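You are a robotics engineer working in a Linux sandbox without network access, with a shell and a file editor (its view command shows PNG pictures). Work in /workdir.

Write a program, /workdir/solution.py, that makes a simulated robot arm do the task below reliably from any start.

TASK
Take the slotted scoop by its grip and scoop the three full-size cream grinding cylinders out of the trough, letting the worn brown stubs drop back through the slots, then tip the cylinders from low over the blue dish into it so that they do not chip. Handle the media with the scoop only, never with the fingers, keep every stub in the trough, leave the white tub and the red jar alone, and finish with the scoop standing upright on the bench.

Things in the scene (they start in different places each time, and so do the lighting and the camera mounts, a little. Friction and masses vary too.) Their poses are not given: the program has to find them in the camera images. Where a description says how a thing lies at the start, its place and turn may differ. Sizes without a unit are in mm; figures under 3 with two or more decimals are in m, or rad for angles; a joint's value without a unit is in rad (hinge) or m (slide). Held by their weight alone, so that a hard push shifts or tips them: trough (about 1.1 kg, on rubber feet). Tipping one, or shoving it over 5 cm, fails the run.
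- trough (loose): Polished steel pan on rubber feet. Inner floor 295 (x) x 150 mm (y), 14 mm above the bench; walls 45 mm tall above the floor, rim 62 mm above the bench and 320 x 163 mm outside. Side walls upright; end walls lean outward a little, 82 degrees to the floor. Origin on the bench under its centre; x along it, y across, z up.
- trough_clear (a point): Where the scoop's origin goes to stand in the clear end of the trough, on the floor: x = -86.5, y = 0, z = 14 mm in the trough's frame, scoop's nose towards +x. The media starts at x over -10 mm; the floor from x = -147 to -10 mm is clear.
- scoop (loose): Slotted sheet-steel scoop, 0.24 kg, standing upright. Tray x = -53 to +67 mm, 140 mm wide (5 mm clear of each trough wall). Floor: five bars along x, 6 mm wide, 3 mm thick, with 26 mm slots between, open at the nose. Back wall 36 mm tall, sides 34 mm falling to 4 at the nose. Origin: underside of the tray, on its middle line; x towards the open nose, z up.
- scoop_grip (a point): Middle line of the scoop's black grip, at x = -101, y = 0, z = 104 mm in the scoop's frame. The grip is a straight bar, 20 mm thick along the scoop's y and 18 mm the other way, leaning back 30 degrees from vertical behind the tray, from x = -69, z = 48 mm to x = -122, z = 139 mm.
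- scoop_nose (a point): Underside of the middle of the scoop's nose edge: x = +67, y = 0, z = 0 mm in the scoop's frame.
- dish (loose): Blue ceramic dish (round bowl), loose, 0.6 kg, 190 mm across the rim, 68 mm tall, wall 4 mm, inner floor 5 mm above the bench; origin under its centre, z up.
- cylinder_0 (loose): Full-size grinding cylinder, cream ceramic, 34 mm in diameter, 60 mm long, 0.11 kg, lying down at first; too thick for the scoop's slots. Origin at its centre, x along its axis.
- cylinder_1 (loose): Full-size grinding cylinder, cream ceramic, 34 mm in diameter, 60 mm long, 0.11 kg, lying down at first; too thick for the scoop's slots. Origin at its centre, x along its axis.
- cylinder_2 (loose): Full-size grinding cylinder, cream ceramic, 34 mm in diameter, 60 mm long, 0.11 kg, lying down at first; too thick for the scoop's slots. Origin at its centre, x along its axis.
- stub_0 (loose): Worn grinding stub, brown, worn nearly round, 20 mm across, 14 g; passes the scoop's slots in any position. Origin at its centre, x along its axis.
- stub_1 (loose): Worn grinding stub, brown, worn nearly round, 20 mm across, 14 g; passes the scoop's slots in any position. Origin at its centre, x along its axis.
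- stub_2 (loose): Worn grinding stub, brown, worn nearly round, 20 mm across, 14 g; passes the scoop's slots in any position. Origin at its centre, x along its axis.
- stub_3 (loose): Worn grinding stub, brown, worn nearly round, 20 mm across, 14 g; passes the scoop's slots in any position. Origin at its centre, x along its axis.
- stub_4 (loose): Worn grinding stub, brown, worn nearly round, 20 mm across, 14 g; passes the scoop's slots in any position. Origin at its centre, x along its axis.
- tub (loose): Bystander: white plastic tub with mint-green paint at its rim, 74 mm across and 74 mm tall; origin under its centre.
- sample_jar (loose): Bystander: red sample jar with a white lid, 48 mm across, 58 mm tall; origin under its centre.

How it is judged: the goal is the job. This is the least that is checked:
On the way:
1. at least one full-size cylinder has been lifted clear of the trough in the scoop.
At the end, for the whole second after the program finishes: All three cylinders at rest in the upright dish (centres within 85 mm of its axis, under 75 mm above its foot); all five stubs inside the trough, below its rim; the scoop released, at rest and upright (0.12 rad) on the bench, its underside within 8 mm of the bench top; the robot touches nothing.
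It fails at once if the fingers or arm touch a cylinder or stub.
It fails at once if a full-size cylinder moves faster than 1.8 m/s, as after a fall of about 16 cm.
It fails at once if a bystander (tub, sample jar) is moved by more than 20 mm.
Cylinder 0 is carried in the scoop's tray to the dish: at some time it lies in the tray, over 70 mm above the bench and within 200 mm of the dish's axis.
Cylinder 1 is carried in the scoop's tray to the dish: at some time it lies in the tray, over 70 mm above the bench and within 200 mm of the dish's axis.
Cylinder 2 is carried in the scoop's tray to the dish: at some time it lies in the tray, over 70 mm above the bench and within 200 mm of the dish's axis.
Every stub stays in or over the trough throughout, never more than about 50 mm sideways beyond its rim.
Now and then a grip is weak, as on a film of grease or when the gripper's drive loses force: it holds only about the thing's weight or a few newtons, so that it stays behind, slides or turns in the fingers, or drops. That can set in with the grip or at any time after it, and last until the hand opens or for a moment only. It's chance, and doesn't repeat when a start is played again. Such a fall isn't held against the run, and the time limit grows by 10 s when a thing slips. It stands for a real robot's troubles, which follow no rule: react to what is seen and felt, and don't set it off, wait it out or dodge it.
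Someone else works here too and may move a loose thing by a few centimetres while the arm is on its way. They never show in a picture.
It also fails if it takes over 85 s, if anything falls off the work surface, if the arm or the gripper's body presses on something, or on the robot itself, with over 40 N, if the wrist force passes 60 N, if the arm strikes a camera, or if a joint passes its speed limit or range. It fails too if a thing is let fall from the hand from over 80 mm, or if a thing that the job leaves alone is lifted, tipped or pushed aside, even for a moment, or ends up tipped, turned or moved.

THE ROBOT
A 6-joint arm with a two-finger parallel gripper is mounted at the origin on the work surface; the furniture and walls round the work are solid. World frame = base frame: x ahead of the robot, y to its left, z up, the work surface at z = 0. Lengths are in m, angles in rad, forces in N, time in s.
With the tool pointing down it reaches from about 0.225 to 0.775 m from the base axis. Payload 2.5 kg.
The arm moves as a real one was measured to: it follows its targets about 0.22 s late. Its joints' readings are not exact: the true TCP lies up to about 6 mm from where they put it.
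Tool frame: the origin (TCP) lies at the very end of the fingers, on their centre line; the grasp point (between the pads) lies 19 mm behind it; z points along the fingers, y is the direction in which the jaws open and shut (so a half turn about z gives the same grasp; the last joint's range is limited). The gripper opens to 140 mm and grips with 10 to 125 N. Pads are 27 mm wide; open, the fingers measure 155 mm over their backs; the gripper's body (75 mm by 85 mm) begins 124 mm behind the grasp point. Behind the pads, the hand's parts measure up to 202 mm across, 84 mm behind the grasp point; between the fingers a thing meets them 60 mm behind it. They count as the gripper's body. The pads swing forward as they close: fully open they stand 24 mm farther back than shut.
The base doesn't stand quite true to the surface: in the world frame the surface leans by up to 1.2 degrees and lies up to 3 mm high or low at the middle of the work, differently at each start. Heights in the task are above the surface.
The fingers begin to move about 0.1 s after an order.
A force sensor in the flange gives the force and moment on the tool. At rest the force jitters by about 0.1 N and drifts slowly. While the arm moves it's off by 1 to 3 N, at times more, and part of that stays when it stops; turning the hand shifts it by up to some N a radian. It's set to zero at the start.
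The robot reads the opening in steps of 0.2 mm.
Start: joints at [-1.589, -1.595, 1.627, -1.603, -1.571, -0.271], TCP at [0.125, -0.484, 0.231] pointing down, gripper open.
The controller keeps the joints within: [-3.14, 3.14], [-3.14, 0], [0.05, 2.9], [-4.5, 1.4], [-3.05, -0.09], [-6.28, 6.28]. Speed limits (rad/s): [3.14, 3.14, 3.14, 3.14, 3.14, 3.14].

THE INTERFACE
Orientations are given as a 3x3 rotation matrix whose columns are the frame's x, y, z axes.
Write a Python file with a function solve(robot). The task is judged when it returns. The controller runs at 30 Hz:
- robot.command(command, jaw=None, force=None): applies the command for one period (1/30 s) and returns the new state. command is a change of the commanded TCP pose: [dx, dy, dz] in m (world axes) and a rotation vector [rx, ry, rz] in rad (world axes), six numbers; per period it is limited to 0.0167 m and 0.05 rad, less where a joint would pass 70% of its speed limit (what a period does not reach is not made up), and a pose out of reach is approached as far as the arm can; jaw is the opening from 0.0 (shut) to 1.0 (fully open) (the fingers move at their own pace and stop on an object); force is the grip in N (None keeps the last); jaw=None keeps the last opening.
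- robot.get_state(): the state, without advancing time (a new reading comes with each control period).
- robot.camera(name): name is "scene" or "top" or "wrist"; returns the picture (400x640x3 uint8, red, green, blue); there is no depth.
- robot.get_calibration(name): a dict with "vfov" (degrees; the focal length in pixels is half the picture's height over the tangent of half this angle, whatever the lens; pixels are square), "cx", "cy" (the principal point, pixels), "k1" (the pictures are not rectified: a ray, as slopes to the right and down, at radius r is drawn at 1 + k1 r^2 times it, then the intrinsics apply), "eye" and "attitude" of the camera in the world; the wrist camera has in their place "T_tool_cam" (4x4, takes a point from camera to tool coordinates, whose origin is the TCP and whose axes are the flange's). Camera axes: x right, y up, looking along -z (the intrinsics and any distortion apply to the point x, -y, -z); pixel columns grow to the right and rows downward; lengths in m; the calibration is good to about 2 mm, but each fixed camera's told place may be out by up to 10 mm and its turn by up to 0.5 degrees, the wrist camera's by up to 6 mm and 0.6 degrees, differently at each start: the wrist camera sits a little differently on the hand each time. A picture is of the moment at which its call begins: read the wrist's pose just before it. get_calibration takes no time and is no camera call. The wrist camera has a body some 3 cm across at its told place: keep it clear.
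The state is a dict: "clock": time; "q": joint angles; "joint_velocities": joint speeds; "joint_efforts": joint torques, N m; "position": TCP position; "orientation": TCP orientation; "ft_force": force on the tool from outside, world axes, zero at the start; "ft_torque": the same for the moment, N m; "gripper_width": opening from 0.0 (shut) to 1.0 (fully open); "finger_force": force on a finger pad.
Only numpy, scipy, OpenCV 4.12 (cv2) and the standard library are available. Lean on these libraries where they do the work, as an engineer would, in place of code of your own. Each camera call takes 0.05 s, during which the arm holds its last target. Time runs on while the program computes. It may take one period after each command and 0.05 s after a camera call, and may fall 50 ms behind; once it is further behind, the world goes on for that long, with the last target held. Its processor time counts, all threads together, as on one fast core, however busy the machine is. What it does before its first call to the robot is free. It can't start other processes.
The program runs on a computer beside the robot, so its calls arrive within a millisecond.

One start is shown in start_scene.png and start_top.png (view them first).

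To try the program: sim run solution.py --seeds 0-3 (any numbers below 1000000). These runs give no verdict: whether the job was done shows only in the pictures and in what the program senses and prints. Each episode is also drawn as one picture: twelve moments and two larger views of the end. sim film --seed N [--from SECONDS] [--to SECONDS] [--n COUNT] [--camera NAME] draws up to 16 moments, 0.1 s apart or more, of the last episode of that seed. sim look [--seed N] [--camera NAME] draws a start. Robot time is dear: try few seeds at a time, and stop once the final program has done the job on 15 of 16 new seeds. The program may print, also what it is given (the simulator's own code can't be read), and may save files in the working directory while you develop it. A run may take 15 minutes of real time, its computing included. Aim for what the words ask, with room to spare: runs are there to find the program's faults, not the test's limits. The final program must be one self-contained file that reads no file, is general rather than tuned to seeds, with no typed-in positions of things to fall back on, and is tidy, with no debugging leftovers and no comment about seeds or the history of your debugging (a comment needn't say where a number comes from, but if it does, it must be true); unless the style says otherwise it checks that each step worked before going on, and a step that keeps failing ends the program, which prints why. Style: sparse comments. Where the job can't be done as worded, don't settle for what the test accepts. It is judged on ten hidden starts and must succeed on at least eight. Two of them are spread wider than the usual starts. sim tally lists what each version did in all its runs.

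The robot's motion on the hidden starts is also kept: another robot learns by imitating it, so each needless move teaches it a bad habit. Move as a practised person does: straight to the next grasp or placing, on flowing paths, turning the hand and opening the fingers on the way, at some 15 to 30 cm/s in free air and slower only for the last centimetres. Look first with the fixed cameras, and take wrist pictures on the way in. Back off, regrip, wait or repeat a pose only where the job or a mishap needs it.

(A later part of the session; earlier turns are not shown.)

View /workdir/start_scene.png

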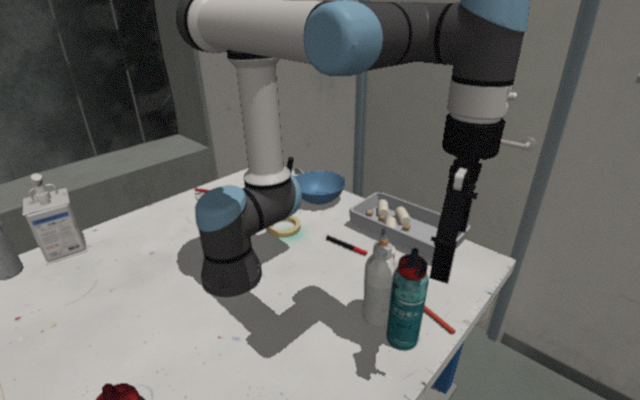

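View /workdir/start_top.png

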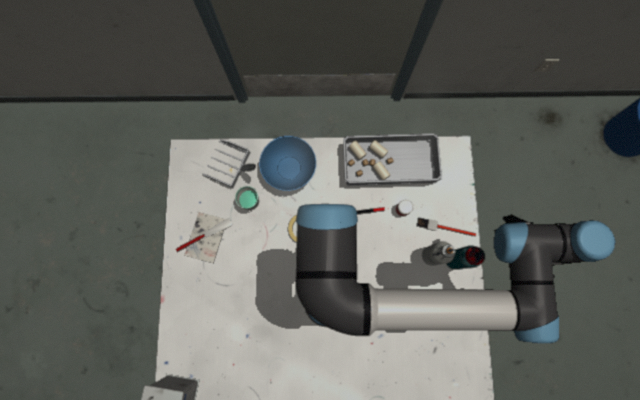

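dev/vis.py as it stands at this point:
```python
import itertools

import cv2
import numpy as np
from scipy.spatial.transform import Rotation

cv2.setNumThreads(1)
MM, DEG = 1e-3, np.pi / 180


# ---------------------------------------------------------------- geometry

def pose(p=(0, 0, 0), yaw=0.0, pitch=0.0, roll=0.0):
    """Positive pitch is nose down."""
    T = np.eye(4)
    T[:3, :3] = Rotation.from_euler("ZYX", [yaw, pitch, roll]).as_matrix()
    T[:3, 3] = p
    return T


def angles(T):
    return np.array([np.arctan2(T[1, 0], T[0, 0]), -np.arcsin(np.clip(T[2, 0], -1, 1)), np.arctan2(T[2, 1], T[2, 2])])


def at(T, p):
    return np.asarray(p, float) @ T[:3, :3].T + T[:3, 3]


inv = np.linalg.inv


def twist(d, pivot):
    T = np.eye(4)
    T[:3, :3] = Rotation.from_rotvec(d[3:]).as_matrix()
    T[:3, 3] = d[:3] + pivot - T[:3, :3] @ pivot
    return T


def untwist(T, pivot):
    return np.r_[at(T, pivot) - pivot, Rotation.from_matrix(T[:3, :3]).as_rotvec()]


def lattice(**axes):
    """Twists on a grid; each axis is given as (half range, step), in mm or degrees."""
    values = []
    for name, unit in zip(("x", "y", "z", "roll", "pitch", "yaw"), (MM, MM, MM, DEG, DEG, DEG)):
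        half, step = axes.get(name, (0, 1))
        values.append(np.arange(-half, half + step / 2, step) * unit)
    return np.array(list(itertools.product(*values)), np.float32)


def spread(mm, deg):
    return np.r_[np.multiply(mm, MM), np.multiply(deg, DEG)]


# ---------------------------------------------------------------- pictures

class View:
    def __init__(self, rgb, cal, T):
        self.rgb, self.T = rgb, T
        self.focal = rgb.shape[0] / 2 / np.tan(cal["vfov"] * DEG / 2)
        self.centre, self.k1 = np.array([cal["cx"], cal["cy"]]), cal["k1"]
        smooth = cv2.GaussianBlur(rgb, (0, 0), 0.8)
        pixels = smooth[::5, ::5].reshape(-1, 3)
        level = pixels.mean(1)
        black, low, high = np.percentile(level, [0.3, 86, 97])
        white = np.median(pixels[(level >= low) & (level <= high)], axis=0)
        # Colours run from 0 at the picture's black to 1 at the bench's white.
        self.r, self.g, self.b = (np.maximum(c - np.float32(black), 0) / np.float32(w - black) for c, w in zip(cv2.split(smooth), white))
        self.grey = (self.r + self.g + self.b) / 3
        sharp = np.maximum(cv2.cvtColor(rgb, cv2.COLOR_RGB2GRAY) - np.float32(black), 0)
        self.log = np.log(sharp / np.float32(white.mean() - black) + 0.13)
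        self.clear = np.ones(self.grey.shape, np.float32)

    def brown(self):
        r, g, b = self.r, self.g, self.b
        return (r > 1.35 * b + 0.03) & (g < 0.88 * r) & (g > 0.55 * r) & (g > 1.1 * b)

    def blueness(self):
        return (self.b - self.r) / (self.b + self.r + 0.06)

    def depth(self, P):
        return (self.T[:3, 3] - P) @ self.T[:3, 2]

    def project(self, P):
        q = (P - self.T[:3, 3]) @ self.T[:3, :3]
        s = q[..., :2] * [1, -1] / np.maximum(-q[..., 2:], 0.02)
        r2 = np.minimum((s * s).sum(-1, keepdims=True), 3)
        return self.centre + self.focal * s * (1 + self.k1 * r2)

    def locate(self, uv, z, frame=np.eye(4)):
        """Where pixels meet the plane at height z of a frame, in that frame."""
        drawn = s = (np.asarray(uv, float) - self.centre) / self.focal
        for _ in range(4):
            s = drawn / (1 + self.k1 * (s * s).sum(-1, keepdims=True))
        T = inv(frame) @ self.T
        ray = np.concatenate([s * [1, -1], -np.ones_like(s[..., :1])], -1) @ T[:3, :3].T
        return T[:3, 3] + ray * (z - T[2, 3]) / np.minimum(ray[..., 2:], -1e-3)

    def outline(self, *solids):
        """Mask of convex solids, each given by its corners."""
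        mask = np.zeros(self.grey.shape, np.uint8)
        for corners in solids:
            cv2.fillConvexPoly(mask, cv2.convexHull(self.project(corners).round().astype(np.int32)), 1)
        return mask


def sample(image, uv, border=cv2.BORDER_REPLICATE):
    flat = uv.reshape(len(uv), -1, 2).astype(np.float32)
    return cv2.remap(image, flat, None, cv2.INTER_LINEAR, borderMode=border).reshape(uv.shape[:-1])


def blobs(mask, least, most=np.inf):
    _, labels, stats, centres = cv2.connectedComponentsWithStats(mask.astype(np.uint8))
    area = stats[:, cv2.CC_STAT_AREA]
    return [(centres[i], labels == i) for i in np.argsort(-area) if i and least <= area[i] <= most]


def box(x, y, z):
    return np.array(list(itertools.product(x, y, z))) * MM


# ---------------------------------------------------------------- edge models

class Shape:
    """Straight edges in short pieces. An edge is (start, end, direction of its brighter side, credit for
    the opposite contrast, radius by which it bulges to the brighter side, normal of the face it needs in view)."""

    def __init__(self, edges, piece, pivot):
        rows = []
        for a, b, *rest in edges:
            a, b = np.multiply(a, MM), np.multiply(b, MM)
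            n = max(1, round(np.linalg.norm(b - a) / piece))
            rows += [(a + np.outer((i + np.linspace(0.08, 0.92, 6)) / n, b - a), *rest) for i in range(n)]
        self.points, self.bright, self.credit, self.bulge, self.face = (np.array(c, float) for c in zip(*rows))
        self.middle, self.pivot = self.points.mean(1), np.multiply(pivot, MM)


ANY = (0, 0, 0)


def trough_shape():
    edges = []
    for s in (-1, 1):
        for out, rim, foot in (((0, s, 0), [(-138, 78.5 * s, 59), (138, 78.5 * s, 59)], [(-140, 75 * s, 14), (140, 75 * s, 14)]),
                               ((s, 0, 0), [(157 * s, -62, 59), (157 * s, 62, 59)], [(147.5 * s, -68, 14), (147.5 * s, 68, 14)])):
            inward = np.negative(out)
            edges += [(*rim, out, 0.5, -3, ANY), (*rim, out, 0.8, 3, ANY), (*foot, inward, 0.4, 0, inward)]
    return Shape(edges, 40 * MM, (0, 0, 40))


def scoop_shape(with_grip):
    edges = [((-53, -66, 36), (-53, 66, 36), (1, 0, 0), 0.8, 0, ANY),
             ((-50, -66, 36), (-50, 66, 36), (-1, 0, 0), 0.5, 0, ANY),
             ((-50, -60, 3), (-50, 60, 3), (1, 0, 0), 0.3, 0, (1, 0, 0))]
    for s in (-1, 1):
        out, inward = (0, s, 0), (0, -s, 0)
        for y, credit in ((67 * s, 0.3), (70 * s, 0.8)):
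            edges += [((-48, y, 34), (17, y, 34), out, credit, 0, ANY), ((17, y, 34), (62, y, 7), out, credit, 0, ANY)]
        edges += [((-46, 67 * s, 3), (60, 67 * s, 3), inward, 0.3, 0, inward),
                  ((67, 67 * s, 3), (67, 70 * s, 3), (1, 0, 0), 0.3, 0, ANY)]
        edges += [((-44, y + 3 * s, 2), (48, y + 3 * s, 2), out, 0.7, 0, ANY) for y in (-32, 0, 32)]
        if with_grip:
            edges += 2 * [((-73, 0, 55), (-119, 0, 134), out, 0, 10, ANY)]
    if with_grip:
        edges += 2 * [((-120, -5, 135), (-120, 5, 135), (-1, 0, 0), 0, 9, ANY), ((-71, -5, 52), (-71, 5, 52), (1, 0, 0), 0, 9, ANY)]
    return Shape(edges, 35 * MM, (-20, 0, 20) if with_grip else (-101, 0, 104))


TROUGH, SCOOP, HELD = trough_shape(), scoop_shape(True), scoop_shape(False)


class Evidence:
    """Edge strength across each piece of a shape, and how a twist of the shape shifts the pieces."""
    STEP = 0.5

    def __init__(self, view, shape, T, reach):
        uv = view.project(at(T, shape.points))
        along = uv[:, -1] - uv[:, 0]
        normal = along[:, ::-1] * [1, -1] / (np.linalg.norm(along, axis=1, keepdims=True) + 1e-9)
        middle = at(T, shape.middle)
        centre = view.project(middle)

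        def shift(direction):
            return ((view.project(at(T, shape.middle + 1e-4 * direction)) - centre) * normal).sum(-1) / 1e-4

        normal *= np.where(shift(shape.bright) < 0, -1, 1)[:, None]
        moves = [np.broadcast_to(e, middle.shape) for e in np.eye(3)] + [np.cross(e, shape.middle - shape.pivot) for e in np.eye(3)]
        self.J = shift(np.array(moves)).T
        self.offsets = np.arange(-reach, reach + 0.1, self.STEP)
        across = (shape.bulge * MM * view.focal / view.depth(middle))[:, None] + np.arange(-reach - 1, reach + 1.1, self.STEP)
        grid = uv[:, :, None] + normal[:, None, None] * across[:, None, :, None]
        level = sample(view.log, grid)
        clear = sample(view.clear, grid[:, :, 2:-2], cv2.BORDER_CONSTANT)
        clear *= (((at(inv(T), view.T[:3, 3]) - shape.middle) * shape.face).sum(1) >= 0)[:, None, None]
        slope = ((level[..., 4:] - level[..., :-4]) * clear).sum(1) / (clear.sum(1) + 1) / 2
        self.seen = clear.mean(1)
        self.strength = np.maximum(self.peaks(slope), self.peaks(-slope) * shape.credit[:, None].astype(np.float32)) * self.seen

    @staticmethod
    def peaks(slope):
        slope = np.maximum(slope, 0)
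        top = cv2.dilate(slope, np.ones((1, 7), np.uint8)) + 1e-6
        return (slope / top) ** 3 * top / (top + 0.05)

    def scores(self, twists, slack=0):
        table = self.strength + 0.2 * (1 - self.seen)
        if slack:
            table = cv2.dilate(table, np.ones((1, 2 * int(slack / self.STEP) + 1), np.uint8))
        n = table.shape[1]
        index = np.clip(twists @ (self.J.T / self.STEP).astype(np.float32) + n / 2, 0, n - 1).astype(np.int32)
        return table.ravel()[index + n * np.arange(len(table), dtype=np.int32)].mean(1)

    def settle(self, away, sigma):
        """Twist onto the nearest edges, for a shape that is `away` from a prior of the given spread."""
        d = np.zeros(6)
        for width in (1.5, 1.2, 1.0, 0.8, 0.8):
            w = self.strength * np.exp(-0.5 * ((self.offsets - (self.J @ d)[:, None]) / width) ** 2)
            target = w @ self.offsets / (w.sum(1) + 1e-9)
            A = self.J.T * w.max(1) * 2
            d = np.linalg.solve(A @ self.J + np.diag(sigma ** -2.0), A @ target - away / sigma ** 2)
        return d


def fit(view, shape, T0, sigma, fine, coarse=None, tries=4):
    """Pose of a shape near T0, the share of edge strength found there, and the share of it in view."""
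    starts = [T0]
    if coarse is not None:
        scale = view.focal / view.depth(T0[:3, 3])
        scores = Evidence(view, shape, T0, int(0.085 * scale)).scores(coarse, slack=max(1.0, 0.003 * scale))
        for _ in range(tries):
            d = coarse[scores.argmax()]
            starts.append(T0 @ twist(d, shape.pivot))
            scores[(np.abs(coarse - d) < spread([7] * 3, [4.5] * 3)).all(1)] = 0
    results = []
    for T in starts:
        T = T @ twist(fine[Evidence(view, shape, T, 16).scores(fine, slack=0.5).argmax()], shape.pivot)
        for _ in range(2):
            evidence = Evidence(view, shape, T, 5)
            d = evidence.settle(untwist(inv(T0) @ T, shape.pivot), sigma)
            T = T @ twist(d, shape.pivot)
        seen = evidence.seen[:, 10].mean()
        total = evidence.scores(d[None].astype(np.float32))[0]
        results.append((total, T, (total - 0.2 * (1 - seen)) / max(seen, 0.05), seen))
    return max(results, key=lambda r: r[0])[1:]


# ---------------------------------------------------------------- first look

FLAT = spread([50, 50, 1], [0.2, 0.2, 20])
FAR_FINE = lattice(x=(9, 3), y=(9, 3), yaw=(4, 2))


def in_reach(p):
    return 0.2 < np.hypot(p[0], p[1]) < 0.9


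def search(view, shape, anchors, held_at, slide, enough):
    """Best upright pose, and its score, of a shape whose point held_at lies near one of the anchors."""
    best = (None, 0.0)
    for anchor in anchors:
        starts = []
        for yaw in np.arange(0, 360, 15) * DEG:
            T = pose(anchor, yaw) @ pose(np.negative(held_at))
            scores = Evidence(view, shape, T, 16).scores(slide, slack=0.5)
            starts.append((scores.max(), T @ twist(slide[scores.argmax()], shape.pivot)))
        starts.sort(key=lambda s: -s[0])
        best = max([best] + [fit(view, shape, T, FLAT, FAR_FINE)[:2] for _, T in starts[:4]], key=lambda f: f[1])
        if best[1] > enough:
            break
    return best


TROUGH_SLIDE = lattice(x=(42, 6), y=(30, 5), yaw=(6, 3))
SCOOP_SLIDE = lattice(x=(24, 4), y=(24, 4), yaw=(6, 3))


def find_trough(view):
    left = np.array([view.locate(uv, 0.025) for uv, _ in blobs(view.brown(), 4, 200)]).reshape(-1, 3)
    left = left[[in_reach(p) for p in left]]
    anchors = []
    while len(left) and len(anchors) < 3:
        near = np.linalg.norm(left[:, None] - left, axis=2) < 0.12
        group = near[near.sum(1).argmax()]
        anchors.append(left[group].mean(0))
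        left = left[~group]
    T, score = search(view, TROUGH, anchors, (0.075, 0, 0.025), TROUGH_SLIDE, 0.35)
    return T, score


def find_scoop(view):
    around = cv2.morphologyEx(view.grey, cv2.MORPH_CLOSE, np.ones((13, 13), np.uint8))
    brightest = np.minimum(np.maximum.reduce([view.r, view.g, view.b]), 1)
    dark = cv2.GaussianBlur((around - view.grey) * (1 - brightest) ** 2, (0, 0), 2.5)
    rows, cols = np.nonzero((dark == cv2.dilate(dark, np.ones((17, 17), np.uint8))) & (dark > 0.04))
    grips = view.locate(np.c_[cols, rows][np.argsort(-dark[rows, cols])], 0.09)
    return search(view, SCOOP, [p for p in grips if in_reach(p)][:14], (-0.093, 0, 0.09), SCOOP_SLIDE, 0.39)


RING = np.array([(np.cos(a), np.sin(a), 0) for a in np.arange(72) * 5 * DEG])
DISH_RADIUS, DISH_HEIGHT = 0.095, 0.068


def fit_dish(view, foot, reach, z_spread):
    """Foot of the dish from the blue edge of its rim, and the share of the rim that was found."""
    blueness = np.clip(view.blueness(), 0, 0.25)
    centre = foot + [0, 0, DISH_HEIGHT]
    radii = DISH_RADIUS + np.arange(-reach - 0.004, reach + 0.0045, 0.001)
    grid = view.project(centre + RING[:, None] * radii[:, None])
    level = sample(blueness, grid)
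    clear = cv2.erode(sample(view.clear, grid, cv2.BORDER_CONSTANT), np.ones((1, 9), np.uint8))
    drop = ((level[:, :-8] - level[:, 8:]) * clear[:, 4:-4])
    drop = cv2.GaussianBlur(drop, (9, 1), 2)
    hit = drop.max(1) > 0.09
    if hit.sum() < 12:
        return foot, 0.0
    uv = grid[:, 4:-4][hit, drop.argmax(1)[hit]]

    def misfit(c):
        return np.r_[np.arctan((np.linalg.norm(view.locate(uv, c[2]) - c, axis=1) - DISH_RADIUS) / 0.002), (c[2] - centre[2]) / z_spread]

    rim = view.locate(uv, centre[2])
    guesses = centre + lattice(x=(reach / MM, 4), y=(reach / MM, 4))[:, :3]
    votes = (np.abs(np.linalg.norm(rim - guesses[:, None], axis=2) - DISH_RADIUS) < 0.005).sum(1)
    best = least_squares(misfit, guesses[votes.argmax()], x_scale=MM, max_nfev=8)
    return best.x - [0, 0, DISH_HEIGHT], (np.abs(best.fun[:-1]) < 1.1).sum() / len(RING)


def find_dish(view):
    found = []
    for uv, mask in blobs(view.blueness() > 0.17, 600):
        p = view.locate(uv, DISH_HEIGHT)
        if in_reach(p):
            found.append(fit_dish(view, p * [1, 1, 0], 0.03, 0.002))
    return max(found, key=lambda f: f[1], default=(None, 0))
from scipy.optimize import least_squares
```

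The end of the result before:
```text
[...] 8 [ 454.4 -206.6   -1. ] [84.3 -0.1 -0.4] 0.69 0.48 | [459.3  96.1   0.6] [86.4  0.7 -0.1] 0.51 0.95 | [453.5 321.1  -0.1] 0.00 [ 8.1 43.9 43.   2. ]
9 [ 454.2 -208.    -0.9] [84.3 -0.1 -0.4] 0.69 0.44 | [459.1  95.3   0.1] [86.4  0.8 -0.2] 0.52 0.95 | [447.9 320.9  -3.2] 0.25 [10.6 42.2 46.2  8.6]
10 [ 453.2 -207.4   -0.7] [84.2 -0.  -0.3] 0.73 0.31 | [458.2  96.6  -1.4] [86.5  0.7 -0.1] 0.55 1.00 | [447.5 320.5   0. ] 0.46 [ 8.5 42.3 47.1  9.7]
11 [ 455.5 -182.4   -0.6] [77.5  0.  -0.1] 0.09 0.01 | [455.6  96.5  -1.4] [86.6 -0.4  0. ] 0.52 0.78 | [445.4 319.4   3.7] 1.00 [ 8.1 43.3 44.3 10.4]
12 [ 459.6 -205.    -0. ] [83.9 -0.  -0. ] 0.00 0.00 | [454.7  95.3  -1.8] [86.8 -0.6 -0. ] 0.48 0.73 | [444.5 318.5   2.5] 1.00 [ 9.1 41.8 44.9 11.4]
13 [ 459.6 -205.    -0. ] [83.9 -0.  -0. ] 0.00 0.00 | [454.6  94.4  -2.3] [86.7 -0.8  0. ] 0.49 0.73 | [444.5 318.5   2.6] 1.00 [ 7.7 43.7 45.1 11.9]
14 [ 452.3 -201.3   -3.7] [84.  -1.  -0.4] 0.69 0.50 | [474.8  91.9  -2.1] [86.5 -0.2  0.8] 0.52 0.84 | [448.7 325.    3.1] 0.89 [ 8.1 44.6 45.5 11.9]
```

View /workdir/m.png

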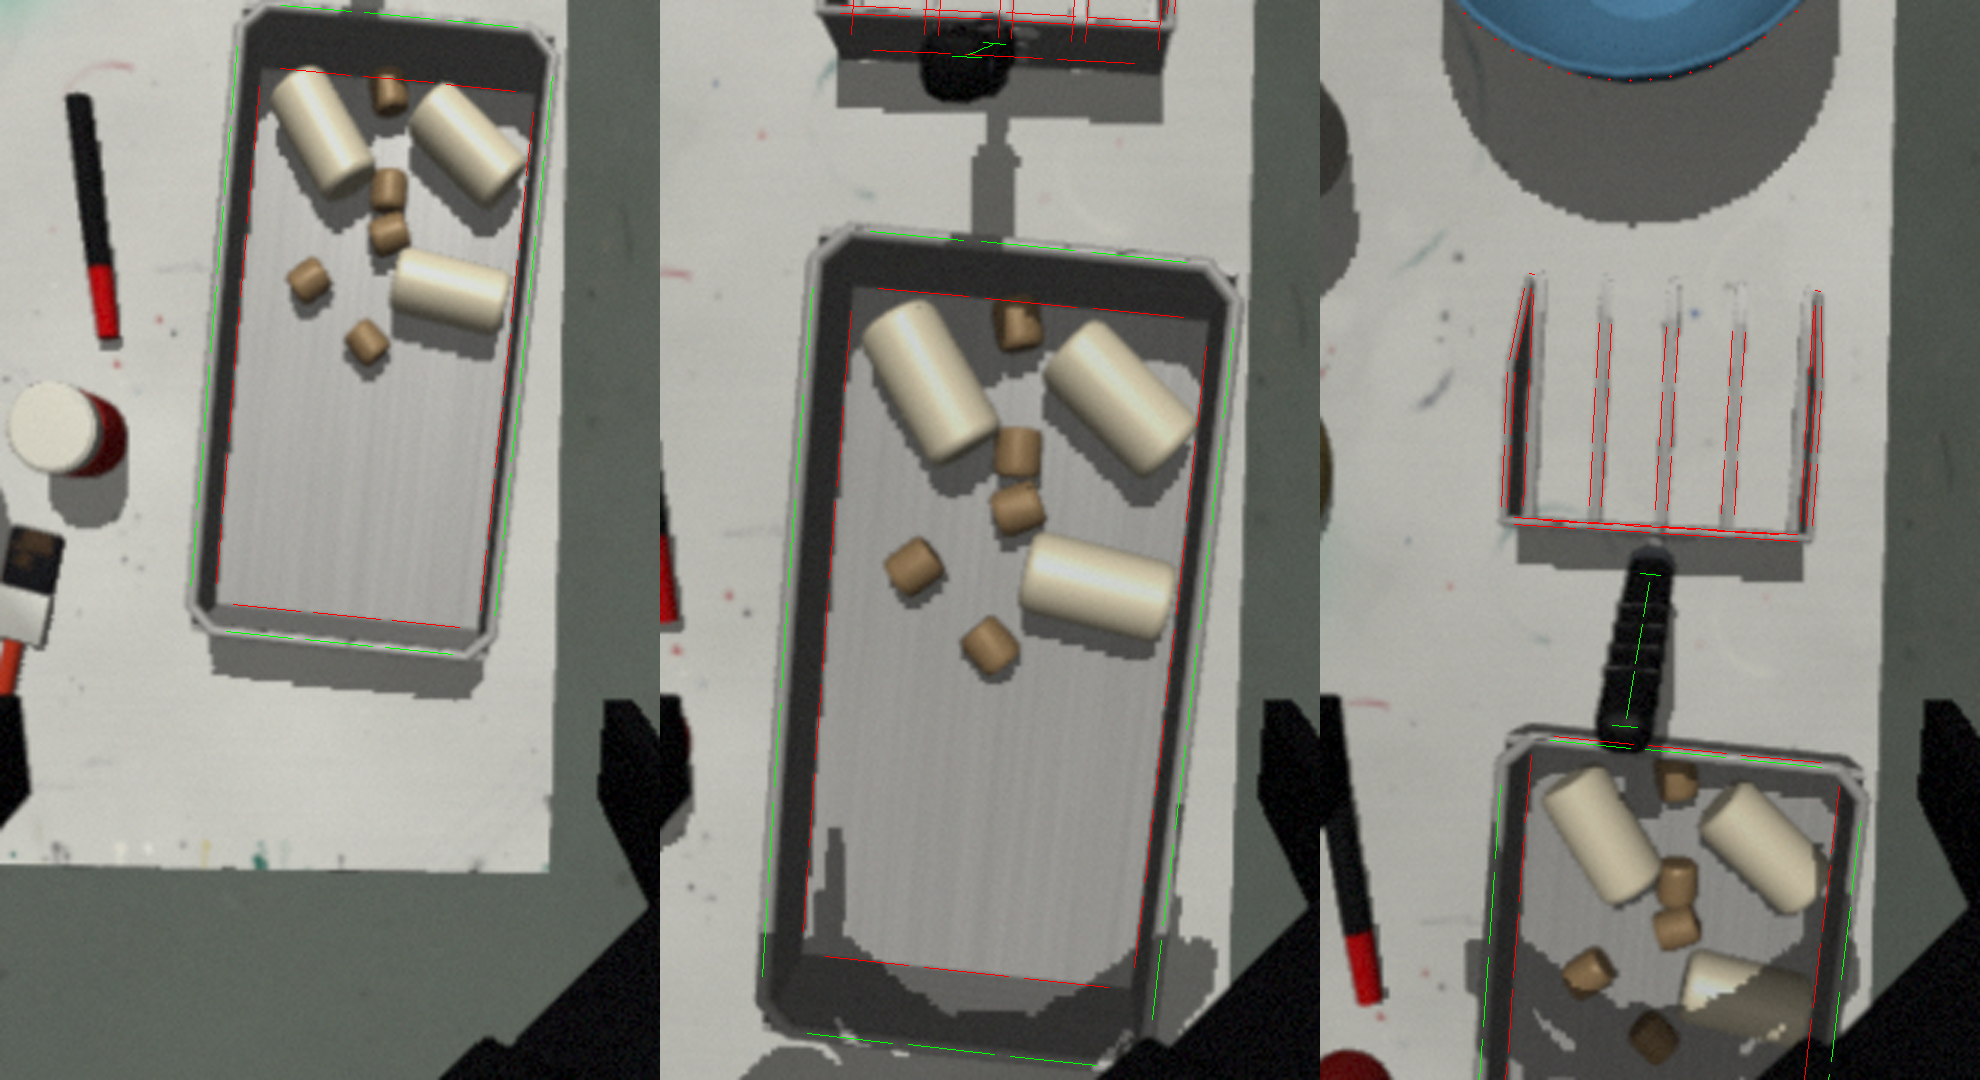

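```bash
cd /workdir; sed -i '/^from scipy.optimize import least_squares$/d' dev/vis.py; sed -i 's/^from scipy.spatial.transform import Rotation/from scipy.optimize import least_squares\nfrom scipy.spatial.transform import Rotation/' dev/vis.py
cat > dev/act.py <<'E'


# ---------------------------------------------------------------- motion

PERIOD, LAG = 1 / 30, 0.22
DOWN = np.diag([1.0, -1, -1, 1])


def wrap(a):
    return (a + np.pi) % (2 * np.pi) - np.pi


class Stroke:
    """One smooth move of the hand, straight for a point (pivot) fixed in it."""

    def __init__(self, start, end, pivot, begin, speed, turn, ramp):
        self.start, self.change, self.pivot, self.begin = start, end - start, pivot, begin
        self.origin = self.arm(0)
        self.travel = self.change[:3] + self.arm(1) - self.origin
        longest = max(np.linalg.norm(self.travel), np.linalg.norm(self.change[:3]))
        self.ramp, self.cruise = ramp, max(longest / speed, np.linalg.norm(self.change[3:]) / turn, ramp)
        self.finish = begin + self.cruise + ramp

    def arm(self, s):
        return (pose((0, 0, 0), *(self.start[3:] + s * self.change[3:])) @ DOWN)[:3, :3] @ self.pivot

    def done(self, t):
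        def run_up(u):
            v = np.clip(u, 0, self.ramp)
            return (v - np.sin(np.pi * v / self.ramp) * self.ramp / np.pi) / 2 + max(u - self.ramp, 0)

        s = (run_up(t - self.begin) - run_up(t - self.begin - self.cruise)) / self.cruise
        return np.r_[s * self.travel - self.arm(s) + self.origin, s * self.change[3:]]


class Arm:
    """Adds up overlapping strokes, so that moves blend and can be corrected on the way."""

    def __init__(self, robot):
        self.robot, self.state = robot, robot.get_state()
        self.sent = self.tcp()
        self.goal = self.now = np.r_[self.sent[:3, 3], angles(self.sent @ DOWN)]
        self.strokes, self.time, self.owed = [], 0.0, 0.0
        self.jaw, self.squeeze = None, None
        self.forces = deque([self.state["ft_force"]], maxlen=12)

    def tcp(self):
        T = np.eye(4)
        T[:3, :3], T[:3, 3] = self.state["orientation"], self.state["position"]
        return T

    def target(self):
        return pose(self.goal[:3], *self.goal[3:]) @ DOWN

    def force(self, periods=3):
        return np.mean(list(self.forces)[-periods:], axis=0)

    def aim(self, T, speed=0.27, turn=0.9, ramp=0.45, pivot=(0, 0, 0)):
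        end = np.r_[T[:3, 3], angles(T @ DOWN)]
        # Of the two ways round, take the one that goes with the swing of the base.
        swing = self.goal[3] + wrap(np.arctan2(end[1], end[0]) - np.arctan2(self.goal[1], self.goal[0])) / 2
        end[3] = swing + wrap(end[3] - swing)
        self.strokes.append(Stroke(self.goal, end, np.array(pivot, float), self.time, speed, turn, ramp))
        self.goal = end

    def shift(self, by, **how):
        self.aim(pose(by) @ self.target(), **how)

    def left(self):
        return max([s.finish - self.time for s in self.strokes], default=0.0)

    def halt(self):
        """Stop where the hand is now rather than where its target has got to."""
        T = self.tcp()
        self.strokes, self.goal = [], np.r_[T[:3, 3], self.now[3:] + wrap(angles(T @ DOWN) - self.now[3:])]

    def step(self):
        clock = self.state["clock"]
        extra = min(self.owed, PERIOD / 3)
        self.time, self.owed = self.time + PERIOD + extra, self.owed - extra
        self.strokes = [s for s in self.strokes if s.finish > self.time]
        self.now = self.goal - sum(s.change - s.done(self.time) for s in self.strokes)
        T = pose(self.now[:3], *self.now[3:]) @ DOWN
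        move = T[:3, 3] - self.sent[:3, 3]
        turn = Rotation.from_matrix(T[:3, :3] @ self.sent[:3, :3].T).as_rotvec()
        share = 1 / max(1, np.linalg.norm(move) / 0.016, np.linalg.norm(turn) / 0.048)
        self.sent[:3, 3] += share * move
        self.sent[:3, :3] = Rotation.from_rotvec(share * turn).as_matrix() @ self.sent[:3, :3]
        self.state = self.robot.command(share * np.r_[move, turn], jaw=self.jaw, force=self.squeeze)
        self.owed = float(np.clip(self.owed + self.state["clock"] - clock - PERIOD, 0, 0.06))
        self.forces.append(self.state["ft_force"])

    def view(self, name):
        cal = self.robot.get_calibration(name)
        if name == "wrist":
            state = self.robot.get_state()
            T = np.eye(4)
            T[:3, :3], T[:3, 3] = state["orientation"], state["position"]
            view = View(self.robot.camera(name), cal, T @ cal["T_tool_cam"])
            view.hand = T
            view.hide_fingers()
            return view
        T = np.eye(4)
        T[:3, :3], T[:3, 3] = cal["attitude"], cal["eye"]
        return View(self.robot.camera(name), cal, T)


# ---------------------------------------------------------------- the job

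LEAN = 10 * DEG
GRIP = np.array([-0.101, 0, 0.104])
NOSE, HEEL = np.array([0.067, 0, 0]), np.array([-0.053, 0, 0])
GRASP = pose(GRIP, pitch=-LEAN) @ DOWN @ pose((0, 0, 0.019))
FLOOR, CLEAR_X, END_X = 0.014, -0.0865, 0.1475
CARRY_Z = 0.095

NEAR = spread([50, 50, 10], [1, 1, 20])
FINE = lattice(x=(6, 2), y=(6, 1.5), z=(8, 4), yaw=(2, 1))
COARSE = lattice(x=(48, 6), y=(48, 6), yaw=(15, 3))
IN_HAND = spread([6, 4, 6], [0.6, 1.0, 1.0])
HAND_FINE = lattice(x=(8, 2), y=(8, 1), z=(6, 3), yaw=(1, 1))


class Failure(Exception):
    pass


def upright(T):
    return pose(T[:3, 3], angles(T)[0])


def scoop_solids(T):
    parts = [box((-53, -50), (-70, 70), (0, 36)), np.r_[box((-80, -58), (-11, 11), (40,)), box((-135, -110), (-11, 11), (143,))]]
    parts += [np.r_[box((-53, 17), y, (0, 34)), box((67,), y, (0, 4))] for y in ((-70, -61), (61, 70))]
    parts += [box((-53, 67), (y - 3, y + 3), (0, 3)) for y in (-32, 0, 32)]
    return [at(T, p) for p in parts]


class Job:
    def __init__(self, robot):
        self.arm = Arm(robot)
        self.held = None
        self.looked = 0.0

    def note(self, *a):
        print(f"{self.arm.state['clock']:.2f}", *[np.round(np.r_[x[:3, 3] * 1e3, angles(x) / DEG], 1) if np.shape(x) == (4, 4) else np.round(x, 3) if not isinstance(x, str) else x for x in a])

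    def survey(self):
        view = self.arm.view("top")
        self.trough, a = find_trough(view)
        self.scoop, b = find_scoop(view)
        self.dish, c = find_dish(view)
        self.note("survey", self.trough, a, self.scoop, b, self.dish, c)

    def follow(self, lead=0.0, watch=None, stop=None, every=0.35):
        """Run the strokes until `lead` seconds are left; returns True if `stop` ended them."""
        arm = self.arm
        while arm.left() > lead:
            if watch and arm.state["clock"] - self.looked > every:
                self.look(watch)
            arm.step()
            if stop and stop():
                arm.halt()
                return True
        return False

    def look(self, watch):
        self.looked = self.arm.state["clock"]
        return watch(self.arm.view("wrist"))

    def rest(self, seconds):
        for _ in range(round(seconds / PERIOD)):
            self.arm.step()

    def track(self, view, shape, T, good, least):
        found, score, seen = fit(view, shape, T, NEAR, FINE)
        if seen > least and score < good:
            found, score, seen = fit(view, shape, T, NEAR, FINE, COARSE)
        self.note("track", found, score, seen)
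        return found if seen > least and score > 0.75 * good else None

    def carry(self, T, pivot=NOSE, **how):
        """Aim the held scoop at pose T."""
        self.arm.aim(T @ inv(self.held), pivot=at(self.held, pivot), **how)

    def check_hold(self, view):
        T, score, seen = fit(view, HELD, view.hand @ self.held0, IN_HAND, HAND_FINE)
        self.note("held", untwist(GRASP @ inv(view.hand) @ T, GRIP) / spread([1] * 3, [1] * 3), score, seen)
        view.clear[cv2.dilate(view.outline(*scoop_solids(T)), np.ones((3, 3), np.uint8)) > 0] = 0
        return inv(view.hand) @ T

    def pick_up(self):
        arm = self.arm
        offset = pose((-0.05, 0, 0.09))

        def watch(view):
            T = self.track(view, SCOOP, self.scoop, 0.45, 0.6)
            if T is not None:
                self.scoop = upright(T)
                self.seen_as = T
                arm.aim(self.scoop @ offset @ GRASP, ramp=0.3)

        arm.shift((0, 0, 0.05))
        arm.aim(self.scoop @ offset @ GRASP)
        self.follow(1.1)
        self.follow(0.45, watch)
        offset = pose()
        arm.jaw = 0.65
        arm.aim(self.scoop @ GRASP, speed=0.13)
        end = arm.time + arm.left()
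        self.follow(0.62, watch)
        self.follow()
        self.look(watch)
        arm.jaw, arm.squeeze = 0.0, 110
        for _ in range(60):
            arm.step()
            if arm.state["finger_force"] > 60:
                break
        self.rest(0.1)
        self.note("gripped", arm.state["gripper_width"], arm.state["finger_force"])
        self.held0 = inv(GRASP)
        self.held = self.look(self.check_hold)
        self.home = arm.tcp()

    def enter(self):
        arm = self.arm
        dip = 3 * DEG
        spot = lambda z: self.trough @ pose((CLEAR_X + NOSE[0], 0, z), pitch=dip) @ pose(-NOSE)
        height = CARRY_Z

        def watch(view):
            self.check_hold(view)
            T = self.track(view, TROUGH, self.trough, 0.55, 0.25)
            if T is not None:
                self.trough = upright(T)
                self.carry(spot(height), ramp=0.25)

        arm.shift((0, 0, CARRY_Z), speed=0.2)
        self.follow(0.45, self.check_hold)
        self.carry(spot(height))
        self.follow(0.9, self.check_hold)
        self.follow(0.55, watch)
        self.follow()
        self.look(watch)
        height = FLOOR + 0.005
        self.carry(spot(height), speed=0.08, ramp=0.35)
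        self.follow(0.6, watch)
        self.follow()
        self.rest(0.3)
        self.look(watch)
        self.follow()
        zero = arm.force(8)
        arm.shift((0, 0, -0.012), speed=0.01, ramp=0.1)
        self.note("touch", self.follow(stop=lambda: (arm.force(2) - zero)[2] > 4), inv(self.trough) @ arm.tcp() @ self.held @ pose(NOSE))
        self.rest(0.4)
        self.zero = zero

    def sweep(self):
        arm = self.arm
        here = inv(self.trough) @ arm.target() @ self.held @ pose(NOSE)
        level = arm.target()[2, 3]

        def aim(**how):
            T = self.trough @ pose((END_X - 0.001, 0, here[2, 3]), pitch=3 * DEG) @ pose(-NOSE) @ inv(self.held)
            T[2, 3] = level
            arm.aim(T, **how)

        def watch(view):
            self.check_hold(view)
            T = self.track(view, TROUGH, self.trough, 0.55, 0.2)
            if T is not None:
                self.trough = upright(T)
                self.note("nose", inv(T) @ view.hand @ self.held @ pose(NOSE), arm.force() - self.zero)
                if arm.left() > 0.5:
                    aim(ramp=0.25)

        aim(speed=0.06)
        self.note("swept", self.follow(watch=watch, stop=lambda: np.linalg.norm(arm.force(2) - self.zero) > 16))
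        self.rest(0.3)
        self.look(watch)

    def lift(self):
        arm = self.arm
        heel = at(inv(self.trough) @ arm.target() @ self.held, HEEL)
        self.carry(self.trough @ pose((heel[0], 0, heel[2] - 0.003), pitch=-14 * DEG) @ pose(-HEEL), pivot=HEEL, turn=0.4)
        self.follow(0.3, self.check_hold)
        self.carry(self.trough @ pose((heel[0], 0, CARRY_Z), pitch=-14 * DEG) @ pose(-HEEL), speed=0.1)
        self.follow(0.3, self.check_hold)

    def pour(self):
        arm = self.arm
        yaw = angles(self.trough)[0]
        lip = NOSE - [0.045, 0, 0]
        spot = lambda z, pitch: pose(self.dish, yaw) @ pose((-0.058, 0, z), pitch=pitch) @ pose(-lip)

        def watch(view):
            self.check_hold(view)
            foot, share = fit_dish(view, self.dish, 0.045, 0.01)
            self.note("dish", foot, share)
            if share > 0.35:
                self.dish = foot
                self.carry(spot(0.11, -14 * DEG), ramp=0.25)

        self.carry(spot(0.11, -14 * DEG), speed=0.2)
        self.follow(0.55, watch)
        self.follow(0.3)
        self.carry(spot(0.080, 2 * DEG), pivot=lip, turn=0.5, ramp=0.35)
        self.follow(0.35, self.check_hold)
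        self.carry(spot(0.080, 42 * DEG), pivot=lip, turn=0.45, ramp=0.35)
        self.follow(watch=self.check_hold)
        self.rest(0.3)
        self.look(self.check_hold)
        self.carry(spot(0.115, 0), pivot=lip)
        self.follow(0.45, self.check_hold)

    def put_down(self):
        arm = self.arm
        arm.aim(pose((0, 0, CARRY_Z)) @ self.home)
        self.follow(0.3, self.check_hold)
        arm.aim(pose((0, 0, 0.001)) @ self.home, speed=0.12)
        self.follow(watch=self.check_hold)
        self.rest(0.2)
        arm.jaw = 0.55
        self.rest(0.5)
        arm.aim(arm.target() @ pose((0, 0, -0.1)))
        self.follow()
        arm.view("wrist"), arm.view("top")


def solve(robot):
    np.set_printoptions(suppress=True, linewidth=200)
    job = Job(robot)
    job.survey()
    job.pick_up()
    job.enter()
    job.sweep()
    job.lift()
    job.pour()
    job.put_down()
E
python3 - <<'E'
s=open('/workdir/dev/vis.py').read()
s=s.replace("import itertools\n","import itertools\nfrom collections import deque\n")
s=s.replace('''    def brown(self):''','''    def hide_fingers(self):
        black = cv2.morphologyEx((self.grey < 0.06).astype(np.uint8), cv2.MORPH_OPEN, np.ones((3, 3), np.uint8))
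        _, labels = cv2.connectedComponents(cv2.dilate(black, np.ones((7, 7), np.uint8)))
        self.clear[np.isin(labels, np.setdiff1d(labels[-1], [0]))] = 0

    def brown(self):''')
open('/workdir/dev/vis.py','w').write(s)
E
cat > dev/rec.py <<'E'


import pickle as _pk, time as _tm, builtins as _b, traceback as _tb
_solve = solve
class _Rec:
    def __init__(s, r): s.r, s.log, s.tr, s.txt = r, [], [], []
    def get_state(s): return s.r.get_state()
    def get_calibration(s, n): return s.r.get_calibration(n)
    def camera(s, n):
        st = s.r.get_state(); im = s.r.camera(n); s.log.append((n, st, im)); return im
    def command(s, c, jaw=None, force=None):
        st = s.r.command(c, jaw=jaw, force=force); s.tr.append((np.array(c), st, jaw)); return st
def solve(robot):
    r = _Rec(robot)
    def pr(*a):
        line = ' '.join(str(x) for x in a); r.txt.append(line)
        if not any(k in line for k in (' track', ' held', ' nose', ' dish', ' dbg')): _b.print(line)
    globals()['print'] = pr
    try: _solve(r)
    except Exception: _b.print(_tb.format_exc())
    cal = {n: robot.get_calibration(n) for n in ('scene', 'top', 'wrist')}
    name = f'/workdir/data/r_{cal["top"]["cx"]:.3f}'.replace('.', '') + f'_{int(_tm.time()) % 100000}'
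    _pk.dump((cal, r.log, r.tr), open(name + '.pkl', 'wb')); open(name + '.txt', 'w').write('\n'.join(r.txt)); _b.print(name)
E
cat dev/vis.py dev/act.py dev/rec.py > dev/run.py; sim run dev/run.py --seeds 2; cat $(ls -t data/r_*.txt | head -1)
```

```text
seed 2: ran (11.91 s, 0.14 s of it while the program computed)
  peaks (forces smoothed over 0.04 s; joint_speed as a share of its limit): {'wrist_N': 12.26, 'joint_speed': 0.21}; upsets: ['scoop was moved 19 mm at 4.1 s']
  printed:
    0.00 survey [ 459.6 -205.    -0.    83.9   -0.    -0. ] 0.451 [463.1  98.7  -0.   87.3   0.   -0. ] 0.518 [ 0.454  0.321 -0.   ] 1.0
    5.17 gripped 0.129 106.559
    Traceback (most recent call last):
      File "/workdir/dev/run.py", line 700, in solve
        try: _solve(r)
             ~~~~~~^^^
      File "/workdir/dev/run.py", line 677, in solve
        job.enter()
        ~~~~~~~~~^^
      File "/workdir/dev/run.py", line 596, in enter
        self.note("touch", self.follow(stop=lambda: (arm.force(2) - zero)[2] > 4), inv(self.trough) @ arm.tcp() @ self.held @ pose(NOSE))
        ~~~~~~~~~^^^^^^^^^^^^^^^^^^^^^^^^^^^^^^^^^^^^^^^^^^^^^^^^^^^^^^^^^^^^^^^^^^^^^^^^^^^^^^^^^^^^^^^^^^^^^^^^^^^^^^^^^^^^^^^^^^^^^^^^
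      File "/workdir/dev/run.py", line 488, in note
        print(f"{self.arm.state['clock']:.2f}", *[np.round(np.r_[x[:3, 3] * 1e3, angles(x) / DEG], 1) if np.shape(x) == (4, 4) else np.round(x, 3) if not isinstance(x, str) else x for x in a])
                                                                                                                                    ~~~~~~~~^^^^^^
    numpy._core._exceptions._UFuncOutputCastingError: Cannot cast ufunc 'multiply' output from dtype('float64') to dtype('bool') with casting rule 'same_kind'
    
    /workdir/data/r_321680_18020
seed 2 drawn, picture: /workdir/pics/film_3_2.png
1 run
0.00 survey [ 459.6 -205.    -0.    83.9   -0.    -0. ] 0.451 [463.1  98.7  -0.   87.3   0.   -0. ] 0.518 [ 0.454  0.321 -0.   ] 1.0
2.66 track [456.9  98.2  -3.3  87.8  -0.3   0.2] 0.338 0.759
3.01 track [457.8  95.5  -0.   87.    0.1  -0.6] 0.41 0.828
3.39 track [458.8  94.    2.2  86.6   0.8  -0.4] 0.411 0.938
3.77 track [459.4  93.1   2.8  86.5  -0.   -0.5] 0.401 0.954
4.59 track [475.2  83.5   2.9  86.5   0.3  -0.5] 0.459 0.954
5.17 gripped 0.129 106.559
5.17 held [-2.287 -2.45   0.97  -0.207  0.715 -1.687] 0.407 0.939
5.53 held [-2.84  -2.426  0.316 -0.248  0.794 -1.926] 0.384 0.939
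5.91 held [-3.041 -2.186 -0.172 -0.367  0.61  -1.886] 0.443 0.939
6.26 held [-3.231 -2.331 -0.311 -0.383  0.523 -1.837] 0.435 0.939
6.64 held [-2.711 -2.13   0.476 -0.289  0.839 -2.025] 0.439 0.939
6.64 track [ 456.1 -208.1   -0.6   84.1   -0.4   -0.8] 0.678 0.444
7.53 held [-2.952 -2.598 -0.254 -0.282  0.617 -1.913] 0.346 0.939
7.53 track [ 459.3 -209.1    0.4   84.2   -0.5   -0.8] 0.715 0.404
7.91 held [-3.017 -2.598 -0.382 -0.304  0.355 -1.903] 0.328 0.939
7.91 track [ 459.6 -209.1    0.3   84.3   -0.1   -0.7] 0.637 0.39
9.12 held [-2.931 -2.176  0.137 -0.321  0.697 -2.018] 0.392 0.939
9.12 track [ 459.  -209.1   -0.3   84.1   -0.6   -0.7] 0.665 0.463
```

```bash
cd /workdir; cat > dev/plot.py <<'E'
import pickle,sys,cv2,numpy as np,glob,os
fn=sys.argv[1] if len(sys.argv)>1 and sys.argv[1]!='-' else max(glob.glob('data/r_*.pkl'),key=os.path.getmtime)
if not fn.endswith('.pkl'): fn=max(glob.glob(f'data/r_{fn}*.pkl'),key=os.path.getmtime)
t0,t1=(float(sys.argv[2]),float(sys.argv[3])) if len(sys.argv)>3 else (0,99)
nmax=int(sys.argv[4]) if len(sys.argv)>4 else 12
cal,log,tr=pickle.load(open(fn,'rb'))
tr=[x for x in tr if t0<=x[1]['clock']<=t1]
t=np.array([x[1]['clock'] for x in tr]);G=lambda k:np.array([x[1][k] for x in tr])
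P=G('position');v=np.r_[0,np.linalg.norm(np.diff(P,axis=0),axis=1)/np.diff(t)]
W=1800;rows=[]
def panel(Y,name,H=170):
    Y=np.array(Y).reshape(len(t),-1);im=np.full((H,W,3),255,np.uint8);lo,hi=Y.min(),Y.max()+1e-6
    X=lambda a:((a-t[0])/(t[-1]-t[0])*(W-70)+60)
    for s in range(int(t[0])+1,int(t[-1])+1): cv2.line(im,(int(X(s)),0),(int(X(s)),H),(225,225,225));cv2.putText(im,str(s),(int(X(s)),H-3),0,.4,(0,0,0))
    for y in np.linspace(lo,hi,5): r=int(H-12-(y-lo)/(hi-lo)*(H-24));cv2.line(im,(55,r),(W,r),(235,235,235));cv2.putText(im,f'{y:.3g}',(0,r+4),0,.4,(0,0,0))
    for k in range(Y.shape[1]): cv2.polylines(im,[np.c_[X(t),H-12-(Y[:,k]-lo)/(hi-lo)*(H-24)].astype(np.int32)],False,[(0,0,220),(0,150,0),(220,0,0)][k],1,cv2.LINE_AA)
    cv2.putText(im,name,(70,14),0,.5,(0,0,0));rows.append(im)
panel(G('ft_force'),'F',220);panel(G('ft_torque'),'M',140);panel(np.c_[v,P[:,2]],'speed,z',140);panel(np.c_[G('gripper_width'),G('finger_force')/125],'grip',90)
L=[l for l in log if t0<=l[1]['clock']<=t1 and l[0]=='wrist']
if len(L)>nmax: L=[L[int(round(i))] for i in np.linspace(0,len(L)-1,nmax)]
ims=[]
for n,s,im in L:
    m=np.ascontiguousarray(im[0:330,150:450,::-1]);cv2.putText(m,f"{s['clock']:.2f}",(3,16),0,.55,(0,255,255),2);ims.append(m)
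while len(ims)%6: ims.append(ims[0]*0)
rows+=[np.hstack(ims[i:i+6]) for i in range(0,len(ims),6)]
cv2.imwrite('m.png',np.vstack(rows))
E
python3 dev/plot.py
```

View /workdir/m.png

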